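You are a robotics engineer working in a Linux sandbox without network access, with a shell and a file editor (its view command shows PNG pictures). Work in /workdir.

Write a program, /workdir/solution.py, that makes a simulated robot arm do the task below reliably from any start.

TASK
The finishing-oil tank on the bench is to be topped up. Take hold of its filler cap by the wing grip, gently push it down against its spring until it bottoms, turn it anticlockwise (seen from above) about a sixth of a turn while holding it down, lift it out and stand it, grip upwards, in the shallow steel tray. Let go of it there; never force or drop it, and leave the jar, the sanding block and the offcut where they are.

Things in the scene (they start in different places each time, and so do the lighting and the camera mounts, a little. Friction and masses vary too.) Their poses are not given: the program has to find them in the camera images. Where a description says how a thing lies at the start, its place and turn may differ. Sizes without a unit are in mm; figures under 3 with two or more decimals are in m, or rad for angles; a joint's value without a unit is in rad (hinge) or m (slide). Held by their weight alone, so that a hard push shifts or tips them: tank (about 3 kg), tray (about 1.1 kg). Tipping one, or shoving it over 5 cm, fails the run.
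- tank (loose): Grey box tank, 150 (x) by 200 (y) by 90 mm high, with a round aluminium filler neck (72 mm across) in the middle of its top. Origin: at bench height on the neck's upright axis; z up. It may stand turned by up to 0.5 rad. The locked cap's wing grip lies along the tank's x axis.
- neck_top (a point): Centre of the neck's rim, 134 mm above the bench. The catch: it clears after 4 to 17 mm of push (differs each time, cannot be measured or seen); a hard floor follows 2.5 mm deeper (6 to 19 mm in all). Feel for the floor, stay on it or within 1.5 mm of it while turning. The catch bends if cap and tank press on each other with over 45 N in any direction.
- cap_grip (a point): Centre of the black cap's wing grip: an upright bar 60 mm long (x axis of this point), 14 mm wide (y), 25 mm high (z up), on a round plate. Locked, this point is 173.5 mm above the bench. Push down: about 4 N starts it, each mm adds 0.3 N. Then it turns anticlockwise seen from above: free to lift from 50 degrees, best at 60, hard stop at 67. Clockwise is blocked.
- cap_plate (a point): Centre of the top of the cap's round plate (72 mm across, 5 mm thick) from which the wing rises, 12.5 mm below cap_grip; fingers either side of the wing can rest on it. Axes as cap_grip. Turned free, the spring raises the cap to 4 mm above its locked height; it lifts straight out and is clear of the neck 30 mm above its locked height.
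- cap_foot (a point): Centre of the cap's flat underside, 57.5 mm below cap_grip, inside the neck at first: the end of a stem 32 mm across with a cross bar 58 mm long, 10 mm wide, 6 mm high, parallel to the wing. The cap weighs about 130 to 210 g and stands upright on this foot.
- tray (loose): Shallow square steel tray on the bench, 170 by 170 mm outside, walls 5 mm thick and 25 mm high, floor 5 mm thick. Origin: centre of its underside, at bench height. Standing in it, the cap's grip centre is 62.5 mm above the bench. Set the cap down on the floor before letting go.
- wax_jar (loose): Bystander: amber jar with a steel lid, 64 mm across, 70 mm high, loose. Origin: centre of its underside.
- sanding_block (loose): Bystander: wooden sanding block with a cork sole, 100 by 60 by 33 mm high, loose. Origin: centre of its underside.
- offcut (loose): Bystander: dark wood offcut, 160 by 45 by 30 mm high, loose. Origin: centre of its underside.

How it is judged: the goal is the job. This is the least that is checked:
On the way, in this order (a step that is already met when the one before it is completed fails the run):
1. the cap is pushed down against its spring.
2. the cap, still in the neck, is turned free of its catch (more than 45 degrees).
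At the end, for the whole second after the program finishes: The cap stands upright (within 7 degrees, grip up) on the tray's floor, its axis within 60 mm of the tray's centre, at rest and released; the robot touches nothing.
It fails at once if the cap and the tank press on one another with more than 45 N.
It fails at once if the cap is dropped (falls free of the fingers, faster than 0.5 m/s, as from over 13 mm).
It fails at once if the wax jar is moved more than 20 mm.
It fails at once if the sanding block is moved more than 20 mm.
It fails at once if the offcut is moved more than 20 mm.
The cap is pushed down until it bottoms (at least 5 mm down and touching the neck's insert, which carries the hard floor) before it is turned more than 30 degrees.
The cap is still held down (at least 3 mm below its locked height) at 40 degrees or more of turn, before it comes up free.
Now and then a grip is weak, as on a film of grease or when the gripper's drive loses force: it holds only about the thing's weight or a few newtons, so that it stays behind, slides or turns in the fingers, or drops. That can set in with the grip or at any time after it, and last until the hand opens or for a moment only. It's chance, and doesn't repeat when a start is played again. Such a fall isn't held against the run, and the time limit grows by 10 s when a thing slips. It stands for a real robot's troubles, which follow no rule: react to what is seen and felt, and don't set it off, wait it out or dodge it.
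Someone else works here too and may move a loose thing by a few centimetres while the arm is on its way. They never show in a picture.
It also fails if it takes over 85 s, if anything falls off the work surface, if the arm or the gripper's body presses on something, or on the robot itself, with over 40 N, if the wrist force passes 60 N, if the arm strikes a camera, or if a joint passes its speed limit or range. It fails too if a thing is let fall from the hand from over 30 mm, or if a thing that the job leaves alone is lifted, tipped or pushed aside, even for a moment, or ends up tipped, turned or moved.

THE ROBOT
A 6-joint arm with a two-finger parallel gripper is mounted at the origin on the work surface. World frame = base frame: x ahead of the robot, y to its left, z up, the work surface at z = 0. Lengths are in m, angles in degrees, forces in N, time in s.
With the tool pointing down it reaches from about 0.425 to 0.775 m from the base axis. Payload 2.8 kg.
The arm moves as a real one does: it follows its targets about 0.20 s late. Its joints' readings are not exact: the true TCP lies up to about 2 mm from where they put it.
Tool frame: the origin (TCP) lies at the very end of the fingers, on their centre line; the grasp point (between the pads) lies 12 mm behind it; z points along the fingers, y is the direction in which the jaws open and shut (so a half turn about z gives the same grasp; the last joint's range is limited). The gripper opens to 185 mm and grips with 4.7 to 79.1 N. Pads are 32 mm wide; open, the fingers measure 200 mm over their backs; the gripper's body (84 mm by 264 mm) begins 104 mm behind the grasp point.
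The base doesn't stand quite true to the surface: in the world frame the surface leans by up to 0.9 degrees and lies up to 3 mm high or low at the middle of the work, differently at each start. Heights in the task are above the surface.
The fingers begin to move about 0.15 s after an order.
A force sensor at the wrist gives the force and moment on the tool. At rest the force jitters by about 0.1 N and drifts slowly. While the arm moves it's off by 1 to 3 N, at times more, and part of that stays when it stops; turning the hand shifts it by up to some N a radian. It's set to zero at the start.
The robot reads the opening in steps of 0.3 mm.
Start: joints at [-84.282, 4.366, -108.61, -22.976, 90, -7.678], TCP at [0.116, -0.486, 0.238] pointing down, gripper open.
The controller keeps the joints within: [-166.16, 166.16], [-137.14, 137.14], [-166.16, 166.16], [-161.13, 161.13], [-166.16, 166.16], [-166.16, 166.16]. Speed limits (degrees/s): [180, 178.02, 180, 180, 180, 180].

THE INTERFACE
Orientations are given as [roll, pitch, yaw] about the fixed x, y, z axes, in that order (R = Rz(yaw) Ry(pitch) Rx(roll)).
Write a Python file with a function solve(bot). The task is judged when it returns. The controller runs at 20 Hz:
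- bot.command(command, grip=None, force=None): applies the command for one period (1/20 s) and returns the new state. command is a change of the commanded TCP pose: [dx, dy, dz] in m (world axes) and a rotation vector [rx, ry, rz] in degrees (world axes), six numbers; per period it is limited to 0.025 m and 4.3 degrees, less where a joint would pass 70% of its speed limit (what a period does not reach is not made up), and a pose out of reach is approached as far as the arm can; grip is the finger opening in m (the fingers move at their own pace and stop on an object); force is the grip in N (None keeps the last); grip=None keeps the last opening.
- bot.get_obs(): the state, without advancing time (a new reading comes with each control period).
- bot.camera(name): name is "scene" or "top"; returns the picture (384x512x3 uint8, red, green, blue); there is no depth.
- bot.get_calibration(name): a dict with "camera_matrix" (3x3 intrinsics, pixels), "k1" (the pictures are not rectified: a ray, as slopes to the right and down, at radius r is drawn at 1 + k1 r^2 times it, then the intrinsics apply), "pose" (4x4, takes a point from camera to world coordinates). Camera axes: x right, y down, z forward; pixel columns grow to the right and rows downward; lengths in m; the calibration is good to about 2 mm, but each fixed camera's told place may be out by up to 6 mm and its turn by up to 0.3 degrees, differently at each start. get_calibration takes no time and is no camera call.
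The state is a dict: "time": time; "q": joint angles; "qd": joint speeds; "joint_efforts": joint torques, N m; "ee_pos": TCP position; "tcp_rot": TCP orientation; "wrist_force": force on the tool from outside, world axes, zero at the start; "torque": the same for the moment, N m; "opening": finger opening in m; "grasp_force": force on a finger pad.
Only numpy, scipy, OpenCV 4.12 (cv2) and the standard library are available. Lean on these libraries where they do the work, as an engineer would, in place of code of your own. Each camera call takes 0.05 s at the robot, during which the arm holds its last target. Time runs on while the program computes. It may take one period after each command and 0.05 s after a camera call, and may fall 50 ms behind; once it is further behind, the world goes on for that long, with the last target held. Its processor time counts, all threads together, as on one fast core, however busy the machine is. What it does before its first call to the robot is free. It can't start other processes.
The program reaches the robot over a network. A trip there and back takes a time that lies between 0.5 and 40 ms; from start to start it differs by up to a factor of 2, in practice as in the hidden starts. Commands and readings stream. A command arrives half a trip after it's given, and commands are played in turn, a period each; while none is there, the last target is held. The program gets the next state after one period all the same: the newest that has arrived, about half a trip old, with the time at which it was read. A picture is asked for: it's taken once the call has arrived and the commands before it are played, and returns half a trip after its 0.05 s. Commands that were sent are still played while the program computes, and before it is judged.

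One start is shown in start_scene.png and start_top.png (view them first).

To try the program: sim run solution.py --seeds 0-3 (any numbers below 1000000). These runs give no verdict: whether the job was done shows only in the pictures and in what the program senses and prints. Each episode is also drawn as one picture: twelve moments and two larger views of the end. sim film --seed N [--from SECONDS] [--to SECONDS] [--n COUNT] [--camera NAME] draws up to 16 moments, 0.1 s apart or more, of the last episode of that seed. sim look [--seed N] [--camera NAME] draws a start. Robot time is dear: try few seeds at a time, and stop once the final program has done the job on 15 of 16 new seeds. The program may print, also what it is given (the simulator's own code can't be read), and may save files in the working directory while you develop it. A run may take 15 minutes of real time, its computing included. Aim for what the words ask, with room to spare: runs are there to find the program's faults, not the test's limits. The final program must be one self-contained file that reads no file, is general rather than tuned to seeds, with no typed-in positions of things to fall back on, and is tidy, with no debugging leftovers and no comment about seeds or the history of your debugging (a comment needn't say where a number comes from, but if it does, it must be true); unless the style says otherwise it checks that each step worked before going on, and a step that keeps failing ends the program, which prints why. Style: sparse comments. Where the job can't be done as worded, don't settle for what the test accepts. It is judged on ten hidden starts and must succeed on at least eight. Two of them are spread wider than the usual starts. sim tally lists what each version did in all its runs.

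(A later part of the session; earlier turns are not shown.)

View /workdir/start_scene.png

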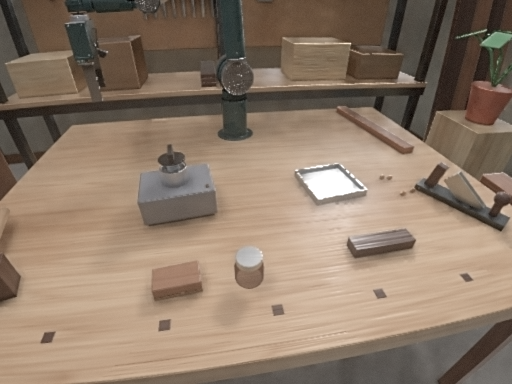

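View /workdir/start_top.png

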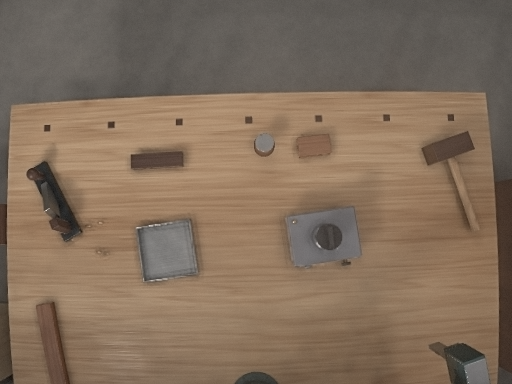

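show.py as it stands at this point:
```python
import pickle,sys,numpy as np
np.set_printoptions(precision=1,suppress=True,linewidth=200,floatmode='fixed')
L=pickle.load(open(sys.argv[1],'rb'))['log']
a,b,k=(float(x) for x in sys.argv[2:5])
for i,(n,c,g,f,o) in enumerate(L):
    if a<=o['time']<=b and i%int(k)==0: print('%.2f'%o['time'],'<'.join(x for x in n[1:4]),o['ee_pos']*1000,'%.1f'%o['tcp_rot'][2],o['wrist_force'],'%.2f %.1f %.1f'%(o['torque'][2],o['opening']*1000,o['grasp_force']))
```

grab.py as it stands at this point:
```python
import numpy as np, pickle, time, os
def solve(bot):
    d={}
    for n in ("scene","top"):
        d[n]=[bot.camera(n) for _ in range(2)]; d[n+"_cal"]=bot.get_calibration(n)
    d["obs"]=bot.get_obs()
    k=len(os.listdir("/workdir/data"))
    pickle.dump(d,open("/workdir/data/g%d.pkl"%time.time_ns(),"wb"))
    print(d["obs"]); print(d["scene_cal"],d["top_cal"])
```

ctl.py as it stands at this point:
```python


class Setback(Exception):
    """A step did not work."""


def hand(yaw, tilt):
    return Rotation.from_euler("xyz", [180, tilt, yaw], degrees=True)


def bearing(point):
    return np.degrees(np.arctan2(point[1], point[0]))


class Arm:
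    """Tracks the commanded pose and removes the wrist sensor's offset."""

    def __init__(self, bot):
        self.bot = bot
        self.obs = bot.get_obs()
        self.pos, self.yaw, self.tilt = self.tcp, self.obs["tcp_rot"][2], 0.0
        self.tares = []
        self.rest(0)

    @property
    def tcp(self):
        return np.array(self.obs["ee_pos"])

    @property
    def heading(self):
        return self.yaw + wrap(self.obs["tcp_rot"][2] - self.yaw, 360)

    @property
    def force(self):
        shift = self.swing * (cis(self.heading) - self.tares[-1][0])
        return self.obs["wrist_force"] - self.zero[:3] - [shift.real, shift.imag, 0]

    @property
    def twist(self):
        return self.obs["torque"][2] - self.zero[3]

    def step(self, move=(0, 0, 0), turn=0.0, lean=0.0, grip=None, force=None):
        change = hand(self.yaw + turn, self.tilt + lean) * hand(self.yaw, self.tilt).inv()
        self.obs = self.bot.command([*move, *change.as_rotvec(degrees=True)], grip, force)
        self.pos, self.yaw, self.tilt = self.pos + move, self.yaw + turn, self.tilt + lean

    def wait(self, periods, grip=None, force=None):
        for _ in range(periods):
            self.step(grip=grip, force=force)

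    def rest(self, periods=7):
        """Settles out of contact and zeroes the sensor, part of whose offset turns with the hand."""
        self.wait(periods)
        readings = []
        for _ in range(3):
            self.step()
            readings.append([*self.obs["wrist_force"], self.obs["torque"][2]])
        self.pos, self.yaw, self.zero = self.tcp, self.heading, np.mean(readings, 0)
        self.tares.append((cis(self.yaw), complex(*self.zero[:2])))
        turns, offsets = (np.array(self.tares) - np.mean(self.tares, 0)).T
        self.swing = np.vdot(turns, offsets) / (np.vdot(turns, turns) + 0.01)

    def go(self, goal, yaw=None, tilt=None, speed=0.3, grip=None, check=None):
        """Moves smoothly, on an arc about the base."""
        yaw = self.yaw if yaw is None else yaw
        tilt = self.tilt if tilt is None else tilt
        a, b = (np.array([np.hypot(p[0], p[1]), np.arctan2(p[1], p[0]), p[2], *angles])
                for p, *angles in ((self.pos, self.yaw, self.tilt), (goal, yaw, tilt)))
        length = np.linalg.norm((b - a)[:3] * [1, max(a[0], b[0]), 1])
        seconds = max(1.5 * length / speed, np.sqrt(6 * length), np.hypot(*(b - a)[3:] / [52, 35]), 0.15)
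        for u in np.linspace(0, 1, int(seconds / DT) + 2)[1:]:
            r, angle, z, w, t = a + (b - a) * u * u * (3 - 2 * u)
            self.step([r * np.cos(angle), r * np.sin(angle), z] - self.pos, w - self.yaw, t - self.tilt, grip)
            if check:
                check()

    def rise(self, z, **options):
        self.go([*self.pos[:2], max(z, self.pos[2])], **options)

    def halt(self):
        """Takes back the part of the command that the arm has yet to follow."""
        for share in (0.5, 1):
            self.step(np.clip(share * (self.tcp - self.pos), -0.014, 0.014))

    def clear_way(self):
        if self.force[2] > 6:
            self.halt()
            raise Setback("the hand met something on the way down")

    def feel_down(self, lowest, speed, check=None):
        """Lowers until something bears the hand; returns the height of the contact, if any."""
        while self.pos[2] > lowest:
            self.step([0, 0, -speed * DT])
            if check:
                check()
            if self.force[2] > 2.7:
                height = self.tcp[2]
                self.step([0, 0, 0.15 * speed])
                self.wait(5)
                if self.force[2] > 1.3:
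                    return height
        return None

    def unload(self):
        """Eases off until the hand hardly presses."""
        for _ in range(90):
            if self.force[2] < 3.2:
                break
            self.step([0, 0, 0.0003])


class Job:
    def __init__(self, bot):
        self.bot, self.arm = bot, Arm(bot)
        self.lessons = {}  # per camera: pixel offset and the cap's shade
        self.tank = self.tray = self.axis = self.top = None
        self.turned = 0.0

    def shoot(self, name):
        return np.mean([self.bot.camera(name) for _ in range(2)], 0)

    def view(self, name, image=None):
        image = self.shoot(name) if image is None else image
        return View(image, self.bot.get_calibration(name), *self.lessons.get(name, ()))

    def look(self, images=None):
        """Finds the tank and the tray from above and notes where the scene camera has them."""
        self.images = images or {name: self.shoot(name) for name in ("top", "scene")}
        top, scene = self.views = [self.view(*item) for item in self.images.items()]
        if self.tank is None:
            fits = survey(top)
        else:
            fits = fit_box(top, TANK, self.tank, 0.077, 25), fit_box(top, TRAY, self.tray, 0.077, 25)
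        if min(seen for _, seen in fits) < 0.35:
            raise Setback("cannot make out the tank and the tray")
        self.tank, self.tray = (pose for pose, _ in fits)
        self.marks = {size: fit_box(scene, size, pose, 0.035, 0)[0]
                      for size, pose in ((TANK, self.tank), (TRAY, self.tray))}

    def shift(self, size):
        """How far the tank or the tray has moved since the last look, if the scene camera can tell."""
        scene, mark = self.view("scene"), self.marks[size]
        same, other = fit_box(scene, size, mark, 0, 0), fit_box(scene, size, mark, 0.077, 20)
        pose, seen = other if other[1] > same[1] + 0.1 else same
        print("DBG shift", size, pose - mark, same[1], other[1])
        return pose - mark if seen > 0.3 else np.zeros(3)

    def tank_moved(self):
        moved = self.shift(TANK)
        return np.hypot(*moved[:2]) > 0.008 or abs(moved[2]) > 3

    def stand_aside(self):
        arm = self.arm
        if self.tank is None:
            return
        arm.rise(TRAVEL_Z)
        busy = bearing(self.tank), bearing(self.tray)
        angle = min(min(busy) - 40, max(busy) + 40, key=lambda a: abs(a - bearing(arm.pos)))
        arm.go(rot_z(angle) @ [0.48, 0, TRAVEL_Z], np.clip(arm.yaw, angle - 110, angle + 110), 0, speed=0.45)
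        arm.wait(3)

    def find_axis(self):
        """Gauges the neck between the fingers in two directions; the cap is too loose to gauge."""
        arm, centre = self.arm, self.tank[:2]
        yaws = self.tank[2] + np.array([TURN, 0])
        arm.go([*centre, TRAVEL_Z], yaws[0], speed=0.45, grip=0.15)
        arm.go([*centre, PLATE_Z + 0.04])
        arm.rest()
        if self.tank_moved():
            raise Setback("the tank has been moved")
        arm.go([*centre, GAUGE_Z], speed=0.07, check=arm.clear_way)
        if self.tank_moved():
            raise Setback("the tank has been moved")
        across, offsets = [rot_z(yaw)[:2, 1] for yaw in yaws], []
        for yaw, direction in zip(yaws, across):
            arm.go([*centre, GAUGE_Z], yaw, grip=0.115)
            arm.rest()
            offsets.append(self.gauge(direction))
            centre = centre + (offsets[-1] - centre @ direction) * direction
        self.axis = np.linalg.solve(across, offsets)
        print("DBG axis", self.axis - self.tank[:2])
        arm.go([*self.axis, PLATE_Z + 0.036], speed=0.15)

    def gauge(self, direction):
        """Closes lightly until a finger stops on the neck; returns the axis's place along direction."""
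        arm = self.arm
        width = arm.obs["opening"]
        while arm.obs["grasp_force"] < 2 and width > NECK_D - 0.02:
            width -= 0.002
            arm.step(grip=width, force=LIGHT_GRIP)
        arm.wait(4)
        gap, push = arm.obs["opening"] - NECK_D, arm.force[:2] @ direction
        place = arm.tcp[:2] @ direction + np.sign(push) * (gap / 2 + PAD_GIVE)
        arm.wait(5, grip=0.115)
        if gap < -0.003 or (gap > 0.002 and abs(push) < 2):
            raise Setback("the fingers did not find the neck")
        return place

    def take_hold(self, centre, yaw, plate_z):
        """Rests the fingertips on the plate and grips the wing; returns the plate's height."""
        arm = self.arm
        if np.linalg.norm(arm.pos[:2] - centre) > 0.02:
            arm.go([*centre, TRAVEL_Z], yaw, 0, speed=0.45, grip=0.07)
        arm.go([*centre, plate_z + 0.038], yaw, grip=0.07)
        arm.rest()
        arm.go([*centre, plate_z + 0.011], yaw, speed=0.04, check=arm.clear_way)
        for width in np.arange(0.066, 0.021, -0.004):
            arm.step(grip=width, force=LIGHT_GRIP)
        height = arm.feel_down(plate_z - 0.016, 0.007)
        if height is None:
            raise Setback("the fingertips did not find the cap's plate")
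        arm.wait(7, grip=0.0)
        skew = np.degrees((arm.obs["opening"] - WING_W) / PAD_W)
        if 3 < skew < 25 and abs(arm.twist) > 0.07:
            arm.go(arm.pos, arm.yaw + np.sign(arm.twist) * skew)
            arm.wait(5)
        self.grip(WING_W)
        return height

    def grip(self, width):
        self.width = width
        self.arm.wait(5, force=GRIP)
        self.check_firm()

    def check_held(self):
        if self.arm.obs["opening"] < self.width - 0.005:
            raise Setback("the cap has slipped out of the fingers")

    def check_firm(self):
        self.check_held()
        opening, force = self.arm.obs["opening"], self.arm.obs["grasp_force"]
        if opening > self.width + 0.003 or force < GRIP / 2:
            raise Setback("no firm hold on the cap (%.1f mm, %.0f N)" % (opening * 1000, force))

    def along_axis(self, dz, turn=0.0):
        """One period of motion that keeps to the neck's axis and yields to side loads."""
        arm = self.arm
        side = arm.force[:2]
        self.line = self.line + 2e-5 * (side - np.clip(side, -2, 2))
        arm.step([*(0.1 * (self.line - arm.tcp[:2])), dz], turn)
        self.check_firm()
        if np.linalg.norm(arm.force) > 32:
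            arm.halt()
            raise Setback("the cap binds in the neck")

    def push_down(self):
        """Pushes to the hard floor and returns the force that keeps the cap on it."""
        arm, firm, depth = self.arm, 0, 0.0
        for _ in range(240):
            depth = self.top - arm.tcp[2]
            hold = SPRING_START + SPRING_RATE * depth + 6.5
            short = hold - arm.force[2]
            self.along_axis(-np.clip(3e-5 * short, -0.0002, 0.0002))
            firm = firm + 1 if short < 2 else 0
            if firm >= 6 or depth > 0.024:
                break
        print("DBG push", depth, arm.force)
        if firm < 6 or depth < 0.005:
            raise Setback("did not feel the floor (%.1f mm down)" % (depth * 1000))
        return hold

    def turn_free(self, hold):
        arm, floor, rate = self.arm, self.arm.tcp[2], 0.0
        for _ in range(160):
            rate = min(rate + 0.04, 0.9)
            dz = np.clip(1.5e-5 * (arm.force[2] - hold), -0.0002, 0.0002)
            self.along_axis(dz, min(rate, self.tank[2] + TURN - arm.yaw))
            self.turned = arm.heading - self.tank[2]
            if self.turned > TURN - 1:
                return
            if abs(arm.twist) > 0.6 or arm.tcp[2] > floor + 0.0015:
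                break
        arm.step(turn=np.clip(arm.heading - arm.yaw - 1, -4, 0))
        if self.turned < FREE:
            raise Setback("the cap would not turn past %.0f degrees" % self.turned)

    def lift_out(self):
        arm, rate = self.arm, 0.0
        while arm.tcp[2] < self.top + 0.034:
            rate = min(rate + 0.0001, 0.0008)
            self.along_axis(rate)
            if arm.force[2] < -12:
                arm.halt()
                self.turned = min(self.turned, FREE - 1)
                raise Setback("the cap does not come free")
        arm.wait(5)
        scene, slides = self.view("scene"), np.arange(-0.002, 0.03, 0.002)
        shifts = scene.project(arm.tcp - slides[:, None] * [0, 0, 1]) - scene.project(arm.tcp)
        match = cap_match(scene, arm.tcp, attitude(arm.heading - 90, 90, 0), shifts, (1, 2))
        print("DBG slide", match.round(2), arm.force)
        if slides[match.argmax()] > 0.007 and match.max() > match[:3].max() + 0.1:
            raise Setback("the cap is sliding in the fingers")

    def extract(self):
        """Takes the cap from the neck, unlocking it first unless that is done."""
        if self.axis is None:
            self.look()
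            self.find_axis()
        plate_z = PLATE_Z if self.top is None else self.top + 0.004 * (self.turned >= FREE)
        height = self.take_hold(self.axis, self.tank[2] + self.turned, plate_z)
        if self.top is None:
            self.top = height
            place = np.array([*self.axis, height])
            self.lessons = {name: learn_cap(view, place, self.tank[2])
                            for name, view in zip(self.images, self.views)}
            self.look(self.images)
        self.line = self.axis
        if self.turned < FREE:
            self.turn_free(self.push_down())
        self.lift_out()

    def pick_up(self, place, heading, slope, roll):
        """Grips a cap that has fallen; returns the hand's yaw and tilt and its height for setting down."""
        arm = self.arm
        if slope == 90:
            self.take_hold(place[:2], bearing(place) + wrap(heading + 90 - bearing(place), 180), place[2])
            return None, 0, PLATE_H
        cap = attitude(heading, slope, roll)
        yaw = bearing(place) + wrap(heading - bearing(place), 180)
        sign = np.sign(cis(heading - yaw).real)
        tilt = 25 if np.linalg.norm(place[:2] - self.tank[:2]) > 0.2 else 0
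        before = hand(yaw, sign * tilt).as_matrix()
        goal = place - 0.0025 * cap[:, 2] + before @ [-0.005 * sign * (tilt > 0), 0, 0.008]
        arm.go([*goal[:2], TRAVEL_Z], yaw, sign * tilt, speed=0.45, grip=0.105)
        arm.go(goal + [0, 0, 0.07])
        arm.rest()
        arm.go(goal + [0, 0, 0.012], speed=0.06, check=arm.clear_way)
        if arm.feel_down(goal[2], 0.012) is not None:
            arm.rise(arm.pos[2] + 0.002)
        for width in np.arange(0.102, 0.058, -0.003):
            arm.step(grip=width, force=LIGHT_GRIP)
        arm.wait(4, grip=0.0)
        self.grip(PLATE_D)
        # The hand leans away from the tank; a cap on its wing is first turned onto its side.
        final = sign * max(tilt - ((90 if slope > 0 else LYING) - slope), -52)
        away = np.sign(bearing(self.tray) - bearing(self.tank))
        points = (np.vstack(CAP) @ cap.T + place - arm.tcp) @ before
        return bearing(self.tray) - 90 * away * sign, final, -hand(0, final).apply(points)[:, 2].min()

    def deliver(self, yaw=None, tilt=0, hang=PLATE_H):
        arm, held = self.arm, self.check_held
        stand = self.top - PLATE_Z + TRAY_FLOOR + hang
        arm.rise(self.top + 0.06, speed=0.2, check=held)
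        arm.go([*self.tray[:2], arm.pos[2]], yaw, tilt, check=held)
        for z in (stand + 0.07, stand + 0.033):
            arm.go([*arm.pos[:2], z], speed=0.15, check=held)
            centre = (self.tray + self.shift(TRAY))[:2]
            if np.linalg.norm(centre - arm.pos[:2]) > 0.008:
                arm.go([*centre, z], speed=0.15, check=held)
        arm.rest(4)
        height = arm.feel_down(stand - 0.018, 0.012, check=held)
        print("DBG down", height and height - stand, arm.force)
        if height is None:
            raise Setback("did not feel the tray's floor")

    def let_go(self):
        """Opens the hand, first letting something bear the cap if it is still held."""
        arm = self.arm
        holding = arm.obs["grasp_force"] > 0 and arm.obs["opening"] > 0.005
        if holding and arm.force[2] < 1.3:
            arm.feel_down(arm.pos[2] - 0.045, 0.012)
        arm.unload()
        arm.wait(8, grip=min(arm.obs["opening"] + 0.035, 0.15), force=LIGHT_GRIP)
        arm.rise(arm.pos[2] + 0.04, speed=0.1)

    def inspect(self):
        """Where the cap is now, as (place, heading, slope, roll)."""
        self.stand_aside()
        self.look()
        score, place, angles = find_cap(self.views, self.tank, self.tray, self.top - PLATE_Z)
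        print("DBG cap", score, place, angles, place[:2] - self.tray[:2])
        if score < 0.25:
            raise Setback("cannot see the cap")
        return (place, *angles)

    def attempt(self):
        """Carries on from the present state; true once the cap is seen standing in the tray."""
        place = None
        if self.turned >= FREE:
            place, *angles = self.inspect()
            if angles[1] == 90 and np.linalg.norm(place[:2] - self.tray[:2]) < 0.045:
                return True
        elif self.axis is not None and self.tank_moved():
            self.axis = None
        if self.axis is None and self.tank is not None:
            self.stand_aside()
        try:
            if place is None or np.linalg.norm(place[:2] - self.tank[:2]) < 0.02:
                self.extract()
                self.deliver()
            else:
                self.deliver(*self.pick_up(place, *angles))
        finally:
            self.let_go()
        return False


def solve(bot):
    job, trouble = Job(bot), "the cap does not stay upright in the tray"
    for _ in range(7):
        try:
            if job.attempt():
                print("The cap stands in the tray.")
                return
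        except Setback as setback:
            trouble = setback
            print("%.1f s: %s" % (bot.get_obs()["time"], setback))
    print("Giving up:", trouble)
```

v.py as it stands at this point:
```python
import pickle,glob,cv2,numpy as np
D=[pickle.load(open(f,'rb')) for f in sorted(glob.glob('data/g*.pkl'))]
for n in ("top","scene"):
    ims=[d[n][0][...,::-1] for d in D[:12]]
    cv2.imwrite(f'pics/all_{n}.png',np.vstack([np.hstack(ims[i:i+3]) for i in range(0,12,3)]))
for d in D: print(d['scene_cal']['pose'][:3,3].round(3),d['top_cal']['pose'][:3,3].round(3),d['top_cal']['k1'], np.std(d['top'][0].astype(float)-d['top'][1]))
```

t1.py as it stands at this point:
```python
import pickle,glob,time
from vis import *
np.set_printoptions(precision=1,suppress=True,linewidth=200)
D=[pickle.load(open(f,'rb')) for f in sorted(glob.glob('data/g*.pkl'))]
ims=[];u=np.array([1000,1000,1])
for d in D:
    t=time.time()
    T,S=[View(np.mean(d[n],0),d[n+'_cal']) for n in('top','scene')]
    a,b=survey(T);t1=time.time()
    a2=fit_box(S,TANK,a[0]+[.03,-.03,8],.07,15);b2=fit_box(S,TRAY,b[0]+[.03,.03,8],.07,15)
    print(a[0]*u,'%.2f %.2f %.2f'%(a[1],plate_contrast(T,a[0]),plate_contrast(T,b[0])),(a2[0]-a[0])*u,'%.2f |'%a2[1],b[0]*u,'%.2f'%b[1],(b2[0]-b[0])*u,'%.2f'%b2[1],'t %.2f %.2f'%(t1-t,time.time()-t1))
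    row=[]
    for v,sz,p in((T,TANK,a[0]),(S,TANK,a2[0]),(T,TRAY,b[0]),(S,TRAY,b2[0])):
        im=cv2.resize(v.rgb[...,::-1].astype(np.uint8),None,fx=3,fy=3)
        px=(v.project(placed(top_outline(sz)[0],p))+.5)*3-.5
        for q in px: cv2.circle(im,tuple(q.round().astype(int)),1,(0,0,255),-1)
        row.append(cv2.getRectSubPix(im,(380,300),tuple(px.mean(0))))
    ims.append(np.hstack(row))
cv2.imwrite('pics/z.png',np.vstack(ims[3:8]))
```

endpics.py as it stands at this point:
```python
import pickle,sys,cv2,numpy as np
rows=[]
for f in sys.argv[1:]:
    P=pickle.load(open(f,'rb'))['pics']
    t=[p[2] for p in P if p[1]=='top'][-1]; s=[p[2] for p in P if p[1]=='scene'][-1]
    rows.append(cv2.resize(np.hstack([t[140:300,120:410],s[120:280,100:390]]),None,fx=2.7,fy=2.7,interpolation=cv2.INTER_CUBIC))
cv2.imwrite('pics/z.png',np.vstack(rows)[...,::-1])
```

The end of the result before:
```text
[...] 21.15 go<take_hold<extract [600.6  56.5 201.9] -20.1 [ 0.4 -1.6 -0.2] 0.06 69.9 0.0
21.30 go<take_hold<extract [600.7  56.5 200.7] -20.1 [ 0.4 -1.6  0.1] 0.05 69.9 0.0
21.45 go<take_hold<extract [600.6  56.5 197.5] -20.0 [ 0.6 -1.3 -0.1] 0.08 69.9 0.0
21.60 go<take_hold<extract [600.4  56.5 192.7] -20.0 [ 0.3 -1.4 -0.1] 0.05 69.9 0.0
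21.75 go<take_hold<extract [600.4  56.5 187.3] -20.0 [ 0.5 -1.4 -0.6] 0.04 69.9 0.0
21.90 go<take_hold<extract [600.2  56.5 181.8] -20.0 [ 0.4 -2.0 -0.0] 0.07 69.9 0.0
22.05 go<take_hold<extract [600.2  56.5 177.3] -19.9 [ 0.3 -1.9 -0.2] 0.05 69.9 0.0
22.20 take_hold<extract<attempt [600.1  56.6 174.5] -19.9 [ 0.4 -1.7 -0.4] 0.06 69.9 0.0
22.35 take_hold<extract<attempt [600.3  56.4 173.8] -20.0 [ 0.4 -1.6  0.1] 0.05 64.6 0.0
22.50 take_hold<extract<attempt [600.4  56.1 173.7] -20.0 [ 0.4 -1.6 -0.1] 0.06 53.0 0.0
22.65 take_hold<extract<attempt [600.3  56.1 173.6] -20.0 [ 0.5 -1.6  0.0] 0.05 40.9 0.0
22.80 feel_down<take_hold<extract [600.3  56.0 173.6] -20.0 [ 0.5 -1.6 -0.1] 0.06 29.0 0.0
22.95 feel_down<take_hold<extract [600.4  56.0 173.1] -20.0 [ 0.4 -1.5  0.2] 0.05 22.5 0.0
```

```bash
cd /workdir; python3 - <<'E'
s=open('ctl.py').read()
def rep(a,b):
    global s
    assert a in s,a
    s=s.replace(a,b)
a=s.index("        self.marks = {");b=s.index("    def stand_aside")
s=s[:a]+'''
    def shift(self, size, pose):
        """How far the tank or the tray has moved since the last look."""
        moved = displacement(self.views[1], self.view("scene"), size, pose)
        print("DBG shift", size, moved)
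        return moved

    def tank_moved(self):
        return np.linalg.norm(self.shift(TANK, self.tank)) > 0.008

'''+s[b:]
rep('''"""Finds the tank and the tray from above and notes where the scene camera has them."""''','''"""Finds the tank and the tray from above."""''')
rep('''top, scene = self.views = [self.view(*item) for item in self.images.items()]
''','''self.views = [self.view(*item) for item in self.images.items()]
        top = self.views[0]
''')
rep("centre = (self.tray + self.shift(TRAY))[:2]","centre = self.tray[:2] + self.shift(TRAY, self.tray)")
rep('''        height = arm.feel_down(stand - 0.018, 0.012, check=held)
''','''        height = arm.feel_down(stand + 0.005, 0.014, held) or arm.feel_down(stand - 0.018, 0.006, held)
''')
rep('''        """Eases off until the hand hardly presses."""
        for _ in range(90):
            if self.force[2] < 3.2:
                break
            self.step([0, 0, 0.0003])''','''        """Eases off until the hand no longer presses."""
        for _ in range(50):
            if self.force[2] < 2:
                break
            self.step([0, 0, 0.0006])''')
rep('''        arm.unload()
        arm.wait(8, grip=min(arm.obs["opening"] + 0.035, 0.15), force=LIGHT_GRIP)
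        arm.rise(arm.pos[2] + 0.04, speed=0.1)''','''        width = min(max(arm.obs["opening"], WING_W), 0.115)
        arm.wait(6, grip=width + 0.014, force=LIGHT_GRIP)
        arm.unload()
        arm.wait(3, grip=width + 0.035)
        arm.rise(arm.pos[2] + 0.04, speed=0.1)''')
a=s.index("    def attempt(self)")
s=s[:a]+'''    def attempt(self):
        """Carries on from the present state; true once the cap is seen standing in the tray."""
        in_neck = True
        if self.turned >= FREE:
            place, heading, slope, roll = self.inspect()
            if slope == 90 and np.linalg.norm(place[:2] - self.tray[:2]) < 0.045:
                return True
            in_neck = np.linalg.norm(place[:2] - self.tank[:2]) < 0.015 and place[2] < self.top + 0.01
            if np.linalg.norm(self.tank[:2] - self.axis) > 0.015:
                self.axis = None
        elif self.axis is None or self.tank_moved():
            self.axis = None
            self.stand_aside()
            self.look()
        try:
            if in_neck:
                self.extract()
                self.deliver()
            else:
                self.deliver(*self.pick_up(place, heading, slope, roll))
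        finally:
            self.let_go()
        return False


def solve(bot):
    job, setbacks, deliveries = Job(bot), 0, 0
    while setbacks < 6 and deliveries < 5:
        try:
            if job.attempt():
                print("The cap stands in the tray.")
                return
            deliveries, trouble = deliveries + 1, "the cap does not stay upright in the tray"
        except Setback as setback:
            setbacks, trouble = setbacks + 1, str(setback)
            print("%.1f s: %s" % (bot.get_obs()["time"], trouble))
    print("Giving up:", trouble)
'''
rep('''            self.look()
            self.find_axis()''','''            self.find_axis()''')
rep("            if np.linalg.norm(self.tank[:2] - self.axis) > 0.015:","            if self.axis is not None and np.linalg.norm(self.tank[:2] - self.axis) > 0.015:")
open('ctl.py','w').write(s)
E
cat > hook1.py <<'E'
def HOOK(s,names,c,grip,force):
    if not hasattr(s,'n'):
        s.n=0; s.at=int(np.random.default_rng().integers(20,55))
    if 'deliver' in names:
        s.n+=1
        if s.n==s.at: print('HOOK drop',s.n,s.b.get_obs()['ee_pos'])
        if s.at<=s.n<s.at+3: grip=0.018
        if s.n==s.at+3: grip=0.0
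    return c,grip,force
E
cat vis.py cap.py ctl.py harness.py hook1.py > dev.py; sim run dev.py --seeds 14-17 | grep -v "DBG [sap]"
```

```text
seed 14: ran (80.79 s, 2.73 s of it while the program computed)
  peaks (forces smoothed over 0.04 s; joint_speed as a share of its limit): {'wrist_N': 22.89, 'joint_speed': 0.4}
  printed:
    HOOK drop 41 [0.6224 0.1935 0.2236]
    34.0 s: the cap has slipped out of the fingers
    DBG [('0.17', 156, 90, 0), ('0.17', 168, 90, 0), ('0.14', -4, 90, 0), ('0.22', 336, 26, -8), ('0.22', 332, 29, 8), ('0.22', 320, 41, -26), ('0.33', 312, -64, -12), ('0.28', 0, -52, 0), ('0.32', 300, -55, 6)]
    DBG cap 0.32995072860061025 [0.566  0.1907 0.0293] [312. -64. -12.] [-0.0378 -0.0638]
    DBG down -0.002902786484054832 [-0.5227 -0.6314  5.8539]
    DBG [('0.28', 112, 90, 0), ('0.28', 0, 90, 0), ('0.26', 148, 90, 0), ('0.57', 296, 26, -20), ('0.56', 292, 23, -8), ('0.55', 288, 29, -4), ('0.36', 300, -49, 12), ('0.40', 120, -40, -18), ('0.37', 172, -43, 0)]
    DBG cap 0.5662572967787816 [0.586  0.284  0.0386] [296.  26. -20.] [-0.014   0.0318]
    DBG down 0.004513393051202928 [-1.2712 -0.4517  6.7433]
    DBG [('0.48', 100, 90, 0), ('0.45', 52, 90, 0), ('0.47', 104, 90, 0), ('0.28', 320, 32, 20), ('0.33', 148, 26, 44), ('0.29', 308, 32, 32), ('0.36', 68, -55, 24), ('0.35', 100, -61, -24), ('0.36', 60, -58, 12)]
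    DBG cap 0.4753096122045831 [0.6026 0.2497 0.0507] [100.  90.   0.] [ 0.0025 -0.0026]
    The cap stands in the tray.
    log /workdir/logs/15548154733.pkl
seed 15: ran (62.33 s, 2.02 s of it while the program computed)
  peaks (forces smoothed over 0.04 s; joint_speed as a share of its limit): {'wrist_N': 22.61, 'joint_speed': 0.67}
  printed:
    HOOK drop 20 [0.6011 0.1132 0.2212]
    34.5 s: the cap has slipped out of the fingers
    DBG [('0.28', 96, 90, 0), ('0.29', 116, 90, 0), ('0.27', 40, 90, 0), ('0.53', 288, 23, 20), ('0.53', 288, 23, 20), ('0.42', 292, 20, -20), ('0.32', 240, -49, 6), ('0.33', 312, -49, 12), ('0.33', 320, -49, 18)]
    DBG cap 0.5330807239154012 [ 0.6681 -0.0149  0.0323] [288.  23.  20.] [0.2511 0.2514]
    DBG down -0.006922805226118468 [-1.3221  0.2323  8.331 ]
    DBG [('0.50', 76, 90, 0), ('0.50', 76, 90, 0), ('0.41', 52, 90, 0), ('0.28', 124, 32, 8), ('0.23', 280, 23, 20), ('0.25', 140, 32, -8), ('0.30', 168, -55, 12), ('0.29', 156, -49, 18), ('0.34', 204, -61, -12)]
    DBG cap 0.49903498637391286 [ 0.4089 -0.2838  0.0419] [76. 90.  0.] [-0.0081 -0.0176]
    The cap stands in the tray.
    log /workdir/logs/15531516630.pkl
seed 16: ran (60.03 s, 1.97 s of it while the program computed)
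  peaks (forces smoothed over 0.04 s; joint_speed as a share of its limit): {'wrist_N': 21.14, 'joint_speed': 0.4}; upsets: ['tray was moved 20 mm at 31.1 s']
  printed:
    HOOK drop 35 [ 0.5553 -0.0085  0.2258]
    32.8 s: the cap has slipped out of the fingers
    DBG [('0.26', 124, 90, 0), ('0.26', 124, 90, 0), ('0.23', -20, 90, 0), ('0.52', 128, 32, -20), ('0.54', 124, 26, -10), ('0.52', 124, 23, -14), ('0.31', 152, -55, -18), ('0.30', 192, -61, 0), ('0.30', 172, -40, -30)]
    DBG cap 0.536495300288149 [0.5592 0.1117 0.0422] [124.  26. -10.] [-0.0524  0.0402]
    DBG down -0.0018674477395929784 [-1.4764  0.2549  6.8214]
    DBG [('0.59', 80, 90, 0), ('0.59', 80, 90, 0), ('0.59', 80, 90, 0), ('0.30', 240, 26, 20), ('0.31', 164, 26, -32), ('0.30', 168, 26, 26), ('0.37', 156, -58, 6), ('0.35', 168, -52, -6), ('0.36', 128, -58, 0)]
    DBG cap 0.5943017062414863 [0.6127 0.0712 0.0558] [80. 90.  0.] [ 0.0013 -0.0011]
    The cap stands in the tray.
    log /workdir/logs/15520873696.pkl
seed 17: ran (72.09 s, 2.16 s of it while the program computed)
  peaks (forces smoothed over 0.04 s; joint_speed as a share of its limit): {'wrist_N': 22.02, 'joint_speed': 0.6}
  printed:
    23.4 s: no firm hold on the cap (14.0 mm, 17 N)
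    HOOK drop 42 [ 0.4838 -0.0348  0.2247]
    45.9 s: the cap has slipped out of the fingers
    DBG [('0.32', 168, 90, 0), ('0.33', 8, 90, 0), ('0.30', 140, 90, 0), ('0.55', 324, 20, 14), ('0.46', -4, 32, 20), ('0.57', 324, 23, 8), ('0.39', 260, -52, 0), ('0.41', 292, -49, -12), ('0.44', 160, -43, 24)]
    DBG cap 0.5662729311549908 [ 0.4284 -0.1193  0.0375] [324.  23.   8.] [0.0077 0.0249]
    DBG down -0.0017361654660464632 [-1.3145  0.1314  6.8629]
    DBG [('0.55', 76, 90, 0), ('0.55', 80, 90, 0), ('0.55', 76, 90, 0), ('0.33', 20, 32, 8), ('0.31', 20, 26, -14), ('0.30', 200, 32, -26), ('0.35', 200, -46, 0), ('0.36', 260, -52, 18), ('0.40', 240, -58, 6)]
    DBG cap 0.5514445755548923 [ 0.4183 -0.1442  0.0465] [80. 90.  0.] [-0.0022  0.0001]
    The cap stands in the tray.
    log /workdir/logs/15538328037.pkl
seed 14 drawn, picture: /workdir/pics/film_33_14.png
seed 15 drawn, picture: /workdir/pics/film_33_15.png
seed 16 drawn, picture: /workdir/pics/film_33_16.png
seed 17 drawn, picture: /workdir/pics/film_33_17.png
4 run
```

View /workdir/pics/film_33_14.png

```bash
cd /workdir; sim film --seed 15 --from 38 --to 60 --n 16;  python3 show.py logs/15531516630.pkl 39 60 6
```

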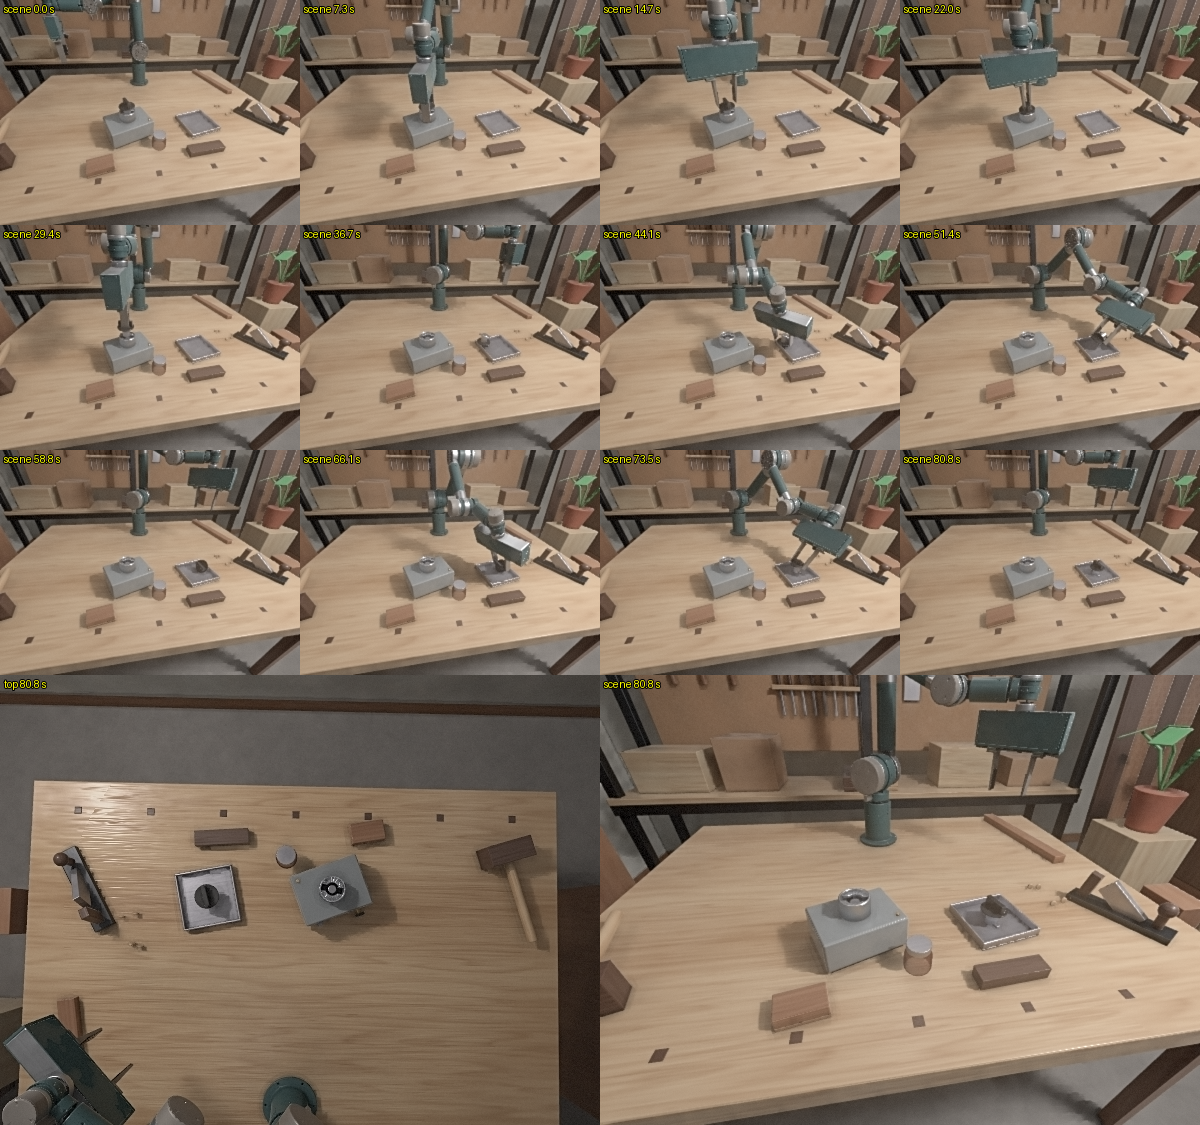

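```text
picture: /workdir/pics/part_0_15.png
39.27 go<pick_up<attempt [561.0 202.2 241.1] -31.1 [-1.3  0.6 -0.0] -0.00 105.1 0.0
39.57 go<pick_up<attempt [620.7 109.4 241.0] -50.3 [-0.4 -0.4 -0.3] 0.01 105.1 0.0
39.87 go<pick_up<attempt [655.1  29.8 240.8] -64.7 [-0.3 -0.7  0.7] 0.01 105.1 0.0
40.17 go<pick_up<attempt [666.9  -8.8 240.2] -71.3 [ 0.3 -0.1  1.5] 0.01 105.1 0.0
40.47 go<pick_up<attempt [669.6 -12.2 215.3] -71.9 [-0.2  0.5  0.6] 0.01 105.1 0.0
40.77 go<pick_up<attempt [669.4 -12.3 151.9] -72.0 [-0.1  0.7  0.3] 0.00 105.1 0.0
41.07 wait<rest<pick_up [667.9 -12.2 102.0] -72.0 [-0.8 -0.3 -1.7] 0.01 105.1 0.0
41.37 rest<pick_up<attempt [668.3 -12.9  95.4] -72.0 [0.1 0.1 0.4] 0.01 105.1 0.0
41.67 go<pick_up<attempt [667.8 -13.0  93.9] -72.1 [-0.1  0.2  0.4] 0.00 105.1 0.0
41.97 go<pick_up<attempt [667.6 -13.0  87.0] -72.1 [-0.3 -0.0  0.7] 0.01 105.1 0.0
42.27 go<pick_up<attempt [667.3 -13.0  72.2] -72.1 [-0.5 -0.5  0.1] 0.01 105.1 0.0
42.57 go<pick_up<attempt [667.1 -12.9  54.9] -72.1 [-0.2  0.2  0.1] -0.00 105.1 0.0
42.87 go<pick_up<attempt [666.9 -12.9  40.7] -72.1 [ 0.1  0.2 -0.3] 0.00 105.1 0.0
43.17 feel_down<pick_up<attempt [666.9 -12.9  34.4] -72.1 [0.3 0.0 0.3] 0.01 105.1 0.0
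43.47 feel_down<pick_up<attempt [666.9 -12.9  30.7] -72.1 [-0.4  0.0  0.5] 0.00 105.1 0.0
43.77 feel_down<pick_up<attempt [666.9 -12.9  27.0] -72.1 [-0.1  0.2  0.4] 0.01 105.1 0.0
44.07 pick_up<attempt<solve [666.9 -12.9  23.4] -72.1 [ 0.2 -0.0  0.0] 0.00 105.1 0.0
44.37 pick_up<attempt<solve [666.9 -12.9  22.3] -72.1 [0.1 0.2 0.3] 0.00 92.0 0.0
44.67 pick_up<attempt<solve [666.9 -12.9  22.2] -72.1 [-0.2  0.2  0.2] 0.01 73.9 0.0
44.97 wait<grip<pick_up [666.9 -13.0  22.3] -72.1 [-0.0  0.2 -0.0] 0.01 70.8 40.0
45.27 go<rise<deliver [666.9 -13.0  22.3] -72.1 [-0.2  0.3  0.1] 0.00 70.8 40.0
45.57 go<rise<deliver [663.5 -12.6  28.8] -72.1 [-0.4  0.5 -2.9] -0.01 70.8 40.0
45.87 go<rise<deliver [665.2 -12.8  72.4] -72.1 [-0.1  0.1 -1.3] 0.01 70.8 40.0
46.17 go<rise<deliver [665.7 -12.8 128.6] -72.1 [ 0.2  0.1 -1.5] 0.00 70.8 40.0
46.47 go<rise<deliver [666.2 -12.9 182.1] -72.1 [ 0.3  1.3 -1.1] 0.01 70.8 40.0
46.77 go<deliver<attempt [666.6 -12.9 213.8] -72.1 [-0.2  0.1 -1.1] 0.00 70.8 40.0
47.07 go<deliver<attempt [664.6 -17.6 220.4] -69.7 [ 0.7  0.1 -1.3] -0.01 70.8 40.0
47.37 go<deliver<attempt [652.6 -40.4 220.3] -61.2 [ 0.2  0.4 -1.3] -0.01 70.8 40.0
47.67 go<deliver<attempt [631.8 -76.1 220.6] -47.5 [-0.4  0.7 -2.4] 0.01 70.8 40.0
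47.97 go<deliver<attempt [ 601.7 -119.2  220.2] -30.0 [-1.3  0.6 -2.4] 0.02 70.8 40.0
48.27 go<deliver<attempt [ 563.8 -161.4  218.1] -10.6 [-1.0 -1.1 -2.0] 0.03 70.8 40.0
48.57 go<deliver<attempt [ 522.5 -199.0  217.3] 9.3 [-2.2 -0.1 -2.3] 0.05 70.8 40.0
48.87 go<deliver<attempt [ 480.9 -226.8  212.8] 27.4 [-2.8 -1.2 -3.2] 0.05 70.8 40.0
49.17 go<deliver<attempt [ 449.1 -249.3  216.4] 42.7 [-0.9 -1.5 -2.6] 0.05 70.8 40.0
49.47 go<deliver<attempt [ 427.1 -261.4  219.6] 53.1 [-2.1 -1.6 -3.0] 0.06 70.8 40.0
49.77 go<deliver<attempt [ 418.2 -265.4  219.6] 57.2 [-1.8 -2.0 -2.3] 0.04 70.8 40.0
50.07 go<deliver<attempt [ 417.6 -266.9  199.7] 57.4 [-2.4 -1.5 -2.4] 0.05 70.8 40.0
50.37 go<deliver<attempt [ 417.4 -266.7  159.8] 57.3 [-2.6 -1.7 -3.4] 0.04 70.8 40.0
50.67 go<deliver<attempt [ 417.0 -266.1  124.2] 57.2 [-2.1 -2.0 -3.2] 0.05 70.8 40.0
51.16 go<deliver<attempt [ 417.2 -267.2  107.4] 57.4 [-2.1 -1.9 -2.1] 0.04 70.8 40.0
51.64 wait<rest<deliver [ 416.7 -266.2   76.6] 57.2 [-1.9 -1.6 -2.9] 0.04 70.8 40.0
51.94 feel_down<deliver<attempt [ 416.8 -266.4   76.1] 57.3 [-2.1 -1.6 -2.7] 0.05 70.8 40.0
52.24 feel_down<deliver<attempt [ 416.8 -266.3   73.7] 57.2 [-2.2 -1.5 -2.7] 0.04 70.8 40.0
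52.54 feel_down<deliver<attempt [ 416.8 -266.3   69.5] 57.2 [-2.2 -1.4 -2.5] 0.04 70.8 40.0
52.84 feel_down<deliver<attempt [ 416.8 -266.3   65.3] 57.2 [-1.8 -1.7 -2.7] 0.06 70.8 40.0
53.14 feel_down<deliver<attempt [ 416.7 -266.3   61.1] 57.2 [-2.1 -1.6 -2.6] 0.05 70.8 40.0
53.44 feel_down<deliver<attempt [ 416.9 -266.3   57.0] 57.2 [-2.0 -1.7 -2.6] 0.05 70.8 40.0
53.74 feel_down<deliver<attempt [ 416.9 -266.3   52.8] 57.2 [-1.7 -1.5 -2.5] 0.05 70.8 40.0
54.04 feel_down<deliver<attempt [ 416.8 -266.2   48.9] 57.2 [-1.9 -1.6 -2.8] 0.05 70.8 40.0
54.34 feel_down<deliver<attempt [ 416.9 -266.3   46.9] 57.2 [-2.0 -1.5 -2.7] 0.05 70.8 40.0
54.64 feel_down<deliver<attempt [ 416.9 -266.3   45.0] 57.2 [-1.8 -1.7 -2.4] 0.04 70.8 40.0
54.94 feel_down<deliver<attempt [ 416.9 -266.3   43.2] 57.2 [-1.7 -1.9 -2.6] 0.04 70.8 40.0
55.24 feel_down<deliver<attempt [ 416.9 -266.3   41.4] 57.2 [-1.8 -1.8 -2.7] 0.04 70.8 40.0
55.54 feel_down<deliver<attempt [ 416.9 -266.3   39.6] 57.2 [-1.9 -1.7 -2.7] 0.04 70.8 40.0
55.84 feel_down<deliver<attempt [ 416.9 -266.3   37.8] 57.2 [-1.8 -1.6 -2.7] 0.04 70.8 40.0
56.14 wait<feel_down<deliver [ 417.4 -266.7   37.0] 57.3 [-3.4 -1.3  5.6] 0.32 70.8 40.0
56.44 wait<let_go<attempt [ 417.4 -266.7   37.0] 57.3 [-2.1 -2.2  1.5] 0.02 71.8 4.7
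56.74 wait<let_go<attempt [ 417.3 -266.4   36.8] 57.3 [-2.0 -1.6 -0.6] 0.04 84.9 0.0
57.04 go<rise<let_go [ 415.6 -263.8   38.8] 56.7 [-1.8 -1.8 -1.6] 0.04 105.8 0.0
57.34 go<rise<let_go [ 416.8 -266.1   65.7] 57.2 [-1.3 -1.6 -0.4] 0.04 105.8 0.0
57.64 go<rise<stand_aside [ 416.4 -265.3   83.4] 57.0 [-1.6 -2.0 -2.4] 0.05 105.8 0.0
57.94 go<rise<stand_aside [ 416.7 -265.9  134.8] 57.0 [-2.2 -1.3 -0.6] 0.05 105.8 0.0
58.24 go<rise<stand_aside [ 417.2 -266.9  202.7] 57.3 [-2.0 -1.8  0.1] 0.04 105.8 0.0
58.54 go<stand_aside<inspect [ 416.6 -267.5  236.7] 57.6 [-0.9 -1.3 -0.5] 0.03 105.8 0.0
58.84 go<stand_aside<inspect [ 395.0 -296.3  240.7] 55.4 [-1.3 -1.7 -0.6] 0.04 105.8 0.0
59.14 go<stand_aside<inspect [ 340.0 -352.8  240.6] 50.9 [-2.5 -1.4 -1.3] 0.03 105.8 0.0
59.44 go<stand_aside<inspect [ 262.7 -408.9  240.7] 45.3 [-3.6 -2.1 -0.4] 0.04 105.8 0.0
59.74 go<stand_aside<inspect [ 188.2 -444.4  241.1] 40.3 [-3.1 -1.6 -0.3] 0.05 105.8 0.0
```

```bash
cd /workdir; python3 - <<'E'
s=open('ctl.py').read()
def rep(a,b):
    global s
    assert a in s,a
    s=s.replace(a,b)
rep("np.hypot(*(b - a)[3:] / [52, 35])","np.abs(b - a)[3:] @ [1 / 52, 1 / 42]")
rep("depth < 0.005:","depth < 0.0045:")
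open('ctl.py','w').write(s)
E
cat > hookA.py <<'E'
def HOOK(s,names,c,grip,force):   # weak drive mid-turn, then cap left behind on the lift
    s.t=getattr(s,'t',0)+('turn_free' in names); s.l=getattr(s,'l',0)+('lift_out' in names)
    if s.t==35 and 'turn_free' in names: force=4.7; print('HOOK weak')
    if s.l==55 and 'lift_out' in names: grip=0.018; print('HOOK open')
    return c,grip,force
E
cat > hookB.py <<'E'
_del=Job.deliver
def _d(self,*a):   # first delivery is onto the bench, upright
    if not hasattr(self,'once'):
        self.once=1; self.tray=self.tray.copy(); r=np.hypot(*self.tray[:2]); t=self.tray.copy()
        self.tray[:2]+=rot_z(bearing(t)+90*np.sign(bearing(t)-bearing(self.tank)))[:2,0]*0.16
        self.shift=lambda *a:np.zeros(2)
        try: return _del(self,*a)
        finally: self.tray=t; del self.shift
    return _del(self,*a)
Job.deliver=_d
E
cat vis.py cap.py ctl.py harness.py hookA.py > devA.py; cat vis.py cap.py ctl.py harness.py hookB.py > devB.py
sim run devA.py --seeds 18 | grep -v "DBG [sa\[]"; sim run devB.py --seeds 19 | grep -v "DBG [sap\[]"
sim run grab.py --seeds 100-129 | grep -c ran
cat > t4.py <<'E'
import pickle,glob
exec(open('vis.py').read()+open('cap.py').read())
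np.set_printoptions(precision=1,suppress=True,linewidth=200)
ims=[];u=np.array([1000,1000,1])
for f in sorted(glob.glob('data/g*.pkl'))[14:]:
    d=pickle.load(open(f,'rb'));T=View(np.mean(d['top'],0),d['top_cal']);a,b=survey(T)
    print(a[0]*u,'%.2f %.2f %.2f'%(a[1],plate_contrast(T,a[0]),plate_contrast(T,b[0])),b[0]*u,'%.2f wood %.2f'%(b[1],T.wood))
    im=T.rgb[...,::-1].astype(np.uint8).copy()
    for sz,p,c in((TANK,a[0],(0,0,255)),(TRAY,b[0],(0,255,0))):
        for q in T.project(placed(top_outline(sz)[0],p))[::2]: im[int(q[1]+.5),int(q[0]+.5)]=c
    ims.append(im[110:310,100:420])
cv2.imwrite('pics/z.png',np.vstack([np.hstack(ims[i:i+5]) for i in range(0,30,5)]))
E
python3 t4.py
```

View /workdir/pics/z.png

```text
seed 18: ran (71.04 s, 2.02 s of it while the program computed)
  peaks (forces smoothed over 0.04 s; joint_speed as a share of its limit): {'wrist_N': 22.83, 'joint_speed': 0.4}; upsets: ['tray was moved 35 mm at 58.8 s']
  printed:
    DBG push 0.017491990743283142 [-2.7193  1.0781 16.7885]
    HOOK weak
    26.3 s: no firm hold on the cap (14.0 mm, 14 N)
    DBG push 0.017492810162708927 [-3.6754  0.7425 19.7888]
    HOOK open
    42.5 s: no firm hold on the cap (15.9 mm, 0 N)
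    DBG cap 0.5992423666520167 [ 0.5678 -0.193   0.1677] [120.  90.   0.] [ 0.0931 -0.4684]
    DBG down 0.0006294621605573911 [-1.2966 -0.7172  7.1796]
    DBG cap 0.4829631222311782 [0.5019 0.2877 0.0542] [120.  90.   0.] [-0.0031 -0.0044]
    The cap stands in the tray.
    log /workdir/logs/15689361226.pkl
seed 18 drawn, picture: /workdir/pics/film_34_18.png
1 run
seed 19: ran (63.63 s, 2.14 s of it while the program computed)
  peaks (forces smoothed over 0.04 s; joint_speed as a share of its limit): {'wrist_N': 20.43, 'joint_speed': 0.4}
  printed:
    DBG down -0.0019847371253702215 [-0.8912 -0.5566  5.6502]
    DBG cap 0.5281461016396203 [0.3248 0.4143 0.0435] [124.  90.   0.] [-0.0951  0.1282]
    DBG down 0.0026127475007066137 [-1.1269 -0.8128  6.8339]
    DBG cap 0.5127596286250814 [0.4208 0.2853 0.0515] [120.  90.   0.] [ 0.0007 -0.0006]
    The cap stands in the tray.
    log /workdir/logs/15775538851.pkl
seed 19 drawn, picture: /workdir/pics/film_35_19.png
1 run
30
[ 431.5 -165.6   20.5] 0.91 0.48 -0.02 [431.9 136.4  15.8] 0.89 wood 0.42
[571.   71.8 -26.2] 0.94 0.45 -0.03 [ 592.2 -284.8   30.2] 0.96 wood 0.40
[ 568.4 -183.7    5.7] 0.85 0.56 -0.01 [663.8 223.  -10.7] 0.94 wood 0.39
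[481.  191.4 -11.2] 0.87 0.51 0.00 [ 648.9 -219.1  -16.6] 0.96 wood 0.40
[ 470.6 -231.    -1.9] 0.94 0.57 -0.01 [483.9  76.3   1.9] 0.92 wood 0.40
[497.8 271.7   0.7] 0.95 0.60 -0.01 [ 508.4 -156.    11.4] 0.94 wood 0.42
[544.   73.3  13.9] 0.96 0.57 -0.01 [ 426.9 -324.5    6. ] 0.92 wood 0.39
[616.8 278.8 -21.1] 0.97 0.60 -0.05 [ 464.8 -190.8   -2.3] 0.86 wood 0.38
[ 442.1 -203.8   -9.6] 0.80 0.50 -0.07 [455.4 195.8 -16.7] 0.93 wood 0.40
[618.8 143.5  -7.7] 0.67 0.57 -0.03 [ 398.9 -280.6    5.2] 0.96 wood 0.39
[465.2 223.5   9.4] 0.86 0.61 -0.00 [ 599.6 -287.4    3.6] 0.80 wood 0.40
[ 404.4 -234.8    1. ] 0.78 0.51 -0.11 [500.2 151.1   3.5] 0.86 wood 0.37
[587.9 191.9   6.3] 0.85 0.52 -0.02 [586.1 -86.2 -20. ] 0.95 wood 0.36
[484.4 246.5 -27.6] 0.89 0.61 -0.04 [ 443.8 -278.6  -16.5] 0.94 wood 0.44
[ 553.4 -260.5   18.6] 0.80 0.49 -0.10 [448.2 227.8  -4. ] 0.81 wood 0.39
[587.4 -41.9  11.8] 0.93 0.55 -0.06 [630.4 191.3 -12.3] 0.94 wood 0.42
[539.7 213.1  26.3] 0.74 0.44 0.01 [ 563.6 -109.5    7. ] 0.93 wood 0.36
[611.3 118.9  -7.4] 0.82 0.58 -0.05 [ 566.5 -295.3  -28.2] 1.00 wood 0.39
[468.6 133.  -20. ] 0.81 0.45 -0.07 [ 562.1 -318.7  -17.5] 1.00 wood 0.35
[ 542.7 -254.3  -15.6] 0.80 0.53 -0.15 [529.4 298.5 -41.4] 0.94 wood 0.40
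[514.8  28.2   8.7] 0.96 0.52 -0.01 [ 560.7 -217.9  -32.2] 0.91 wood 0.40
[548.9 104.3   5. ] 0.89 0.49 -0.06 [ 618.  -188.4  -18.3] 0.94 wood 0.38
[606.  221.6 -16.3] 0.95 0.50 -0.05 [ 500.3 -203.7  -34. ] 0.96 wood 0.37
[511.9 -33.3 -18.5] 0.94 0.53 0.02 [463.6 216.1   9.5] 0.90 wood 0.38
[ 655.  -197.6   14.1] 0.92 0.56 -0.11 [620.1 185.9  17.6] 0.95 wood 0.40
[636.7 241.1 -17.8] 0.95 0.46 -0.00 [498.7 -71.4  30. ] 0.96 wood 0.38
[531.1 177.8  28.1] 0.76 0.50 -0.00 [514.8 -94.9 -36.7] 0.99 wood 0.38
[481.4  92.2  23.5] 0.97 0.47 -0.00 [ 606.4 -170.5   37.3] 0.96 wood 0.41
[440.8 -58.7  -5.2] 0.92 0.55 -0.11 [407.3 259.2 -37.5] 0.99 wood 0.39
[ 454.1 -162.    22.2] 0.94 0.56 -0.04 [581.1 221.8  18.1] 0.81 wood 0.34
```

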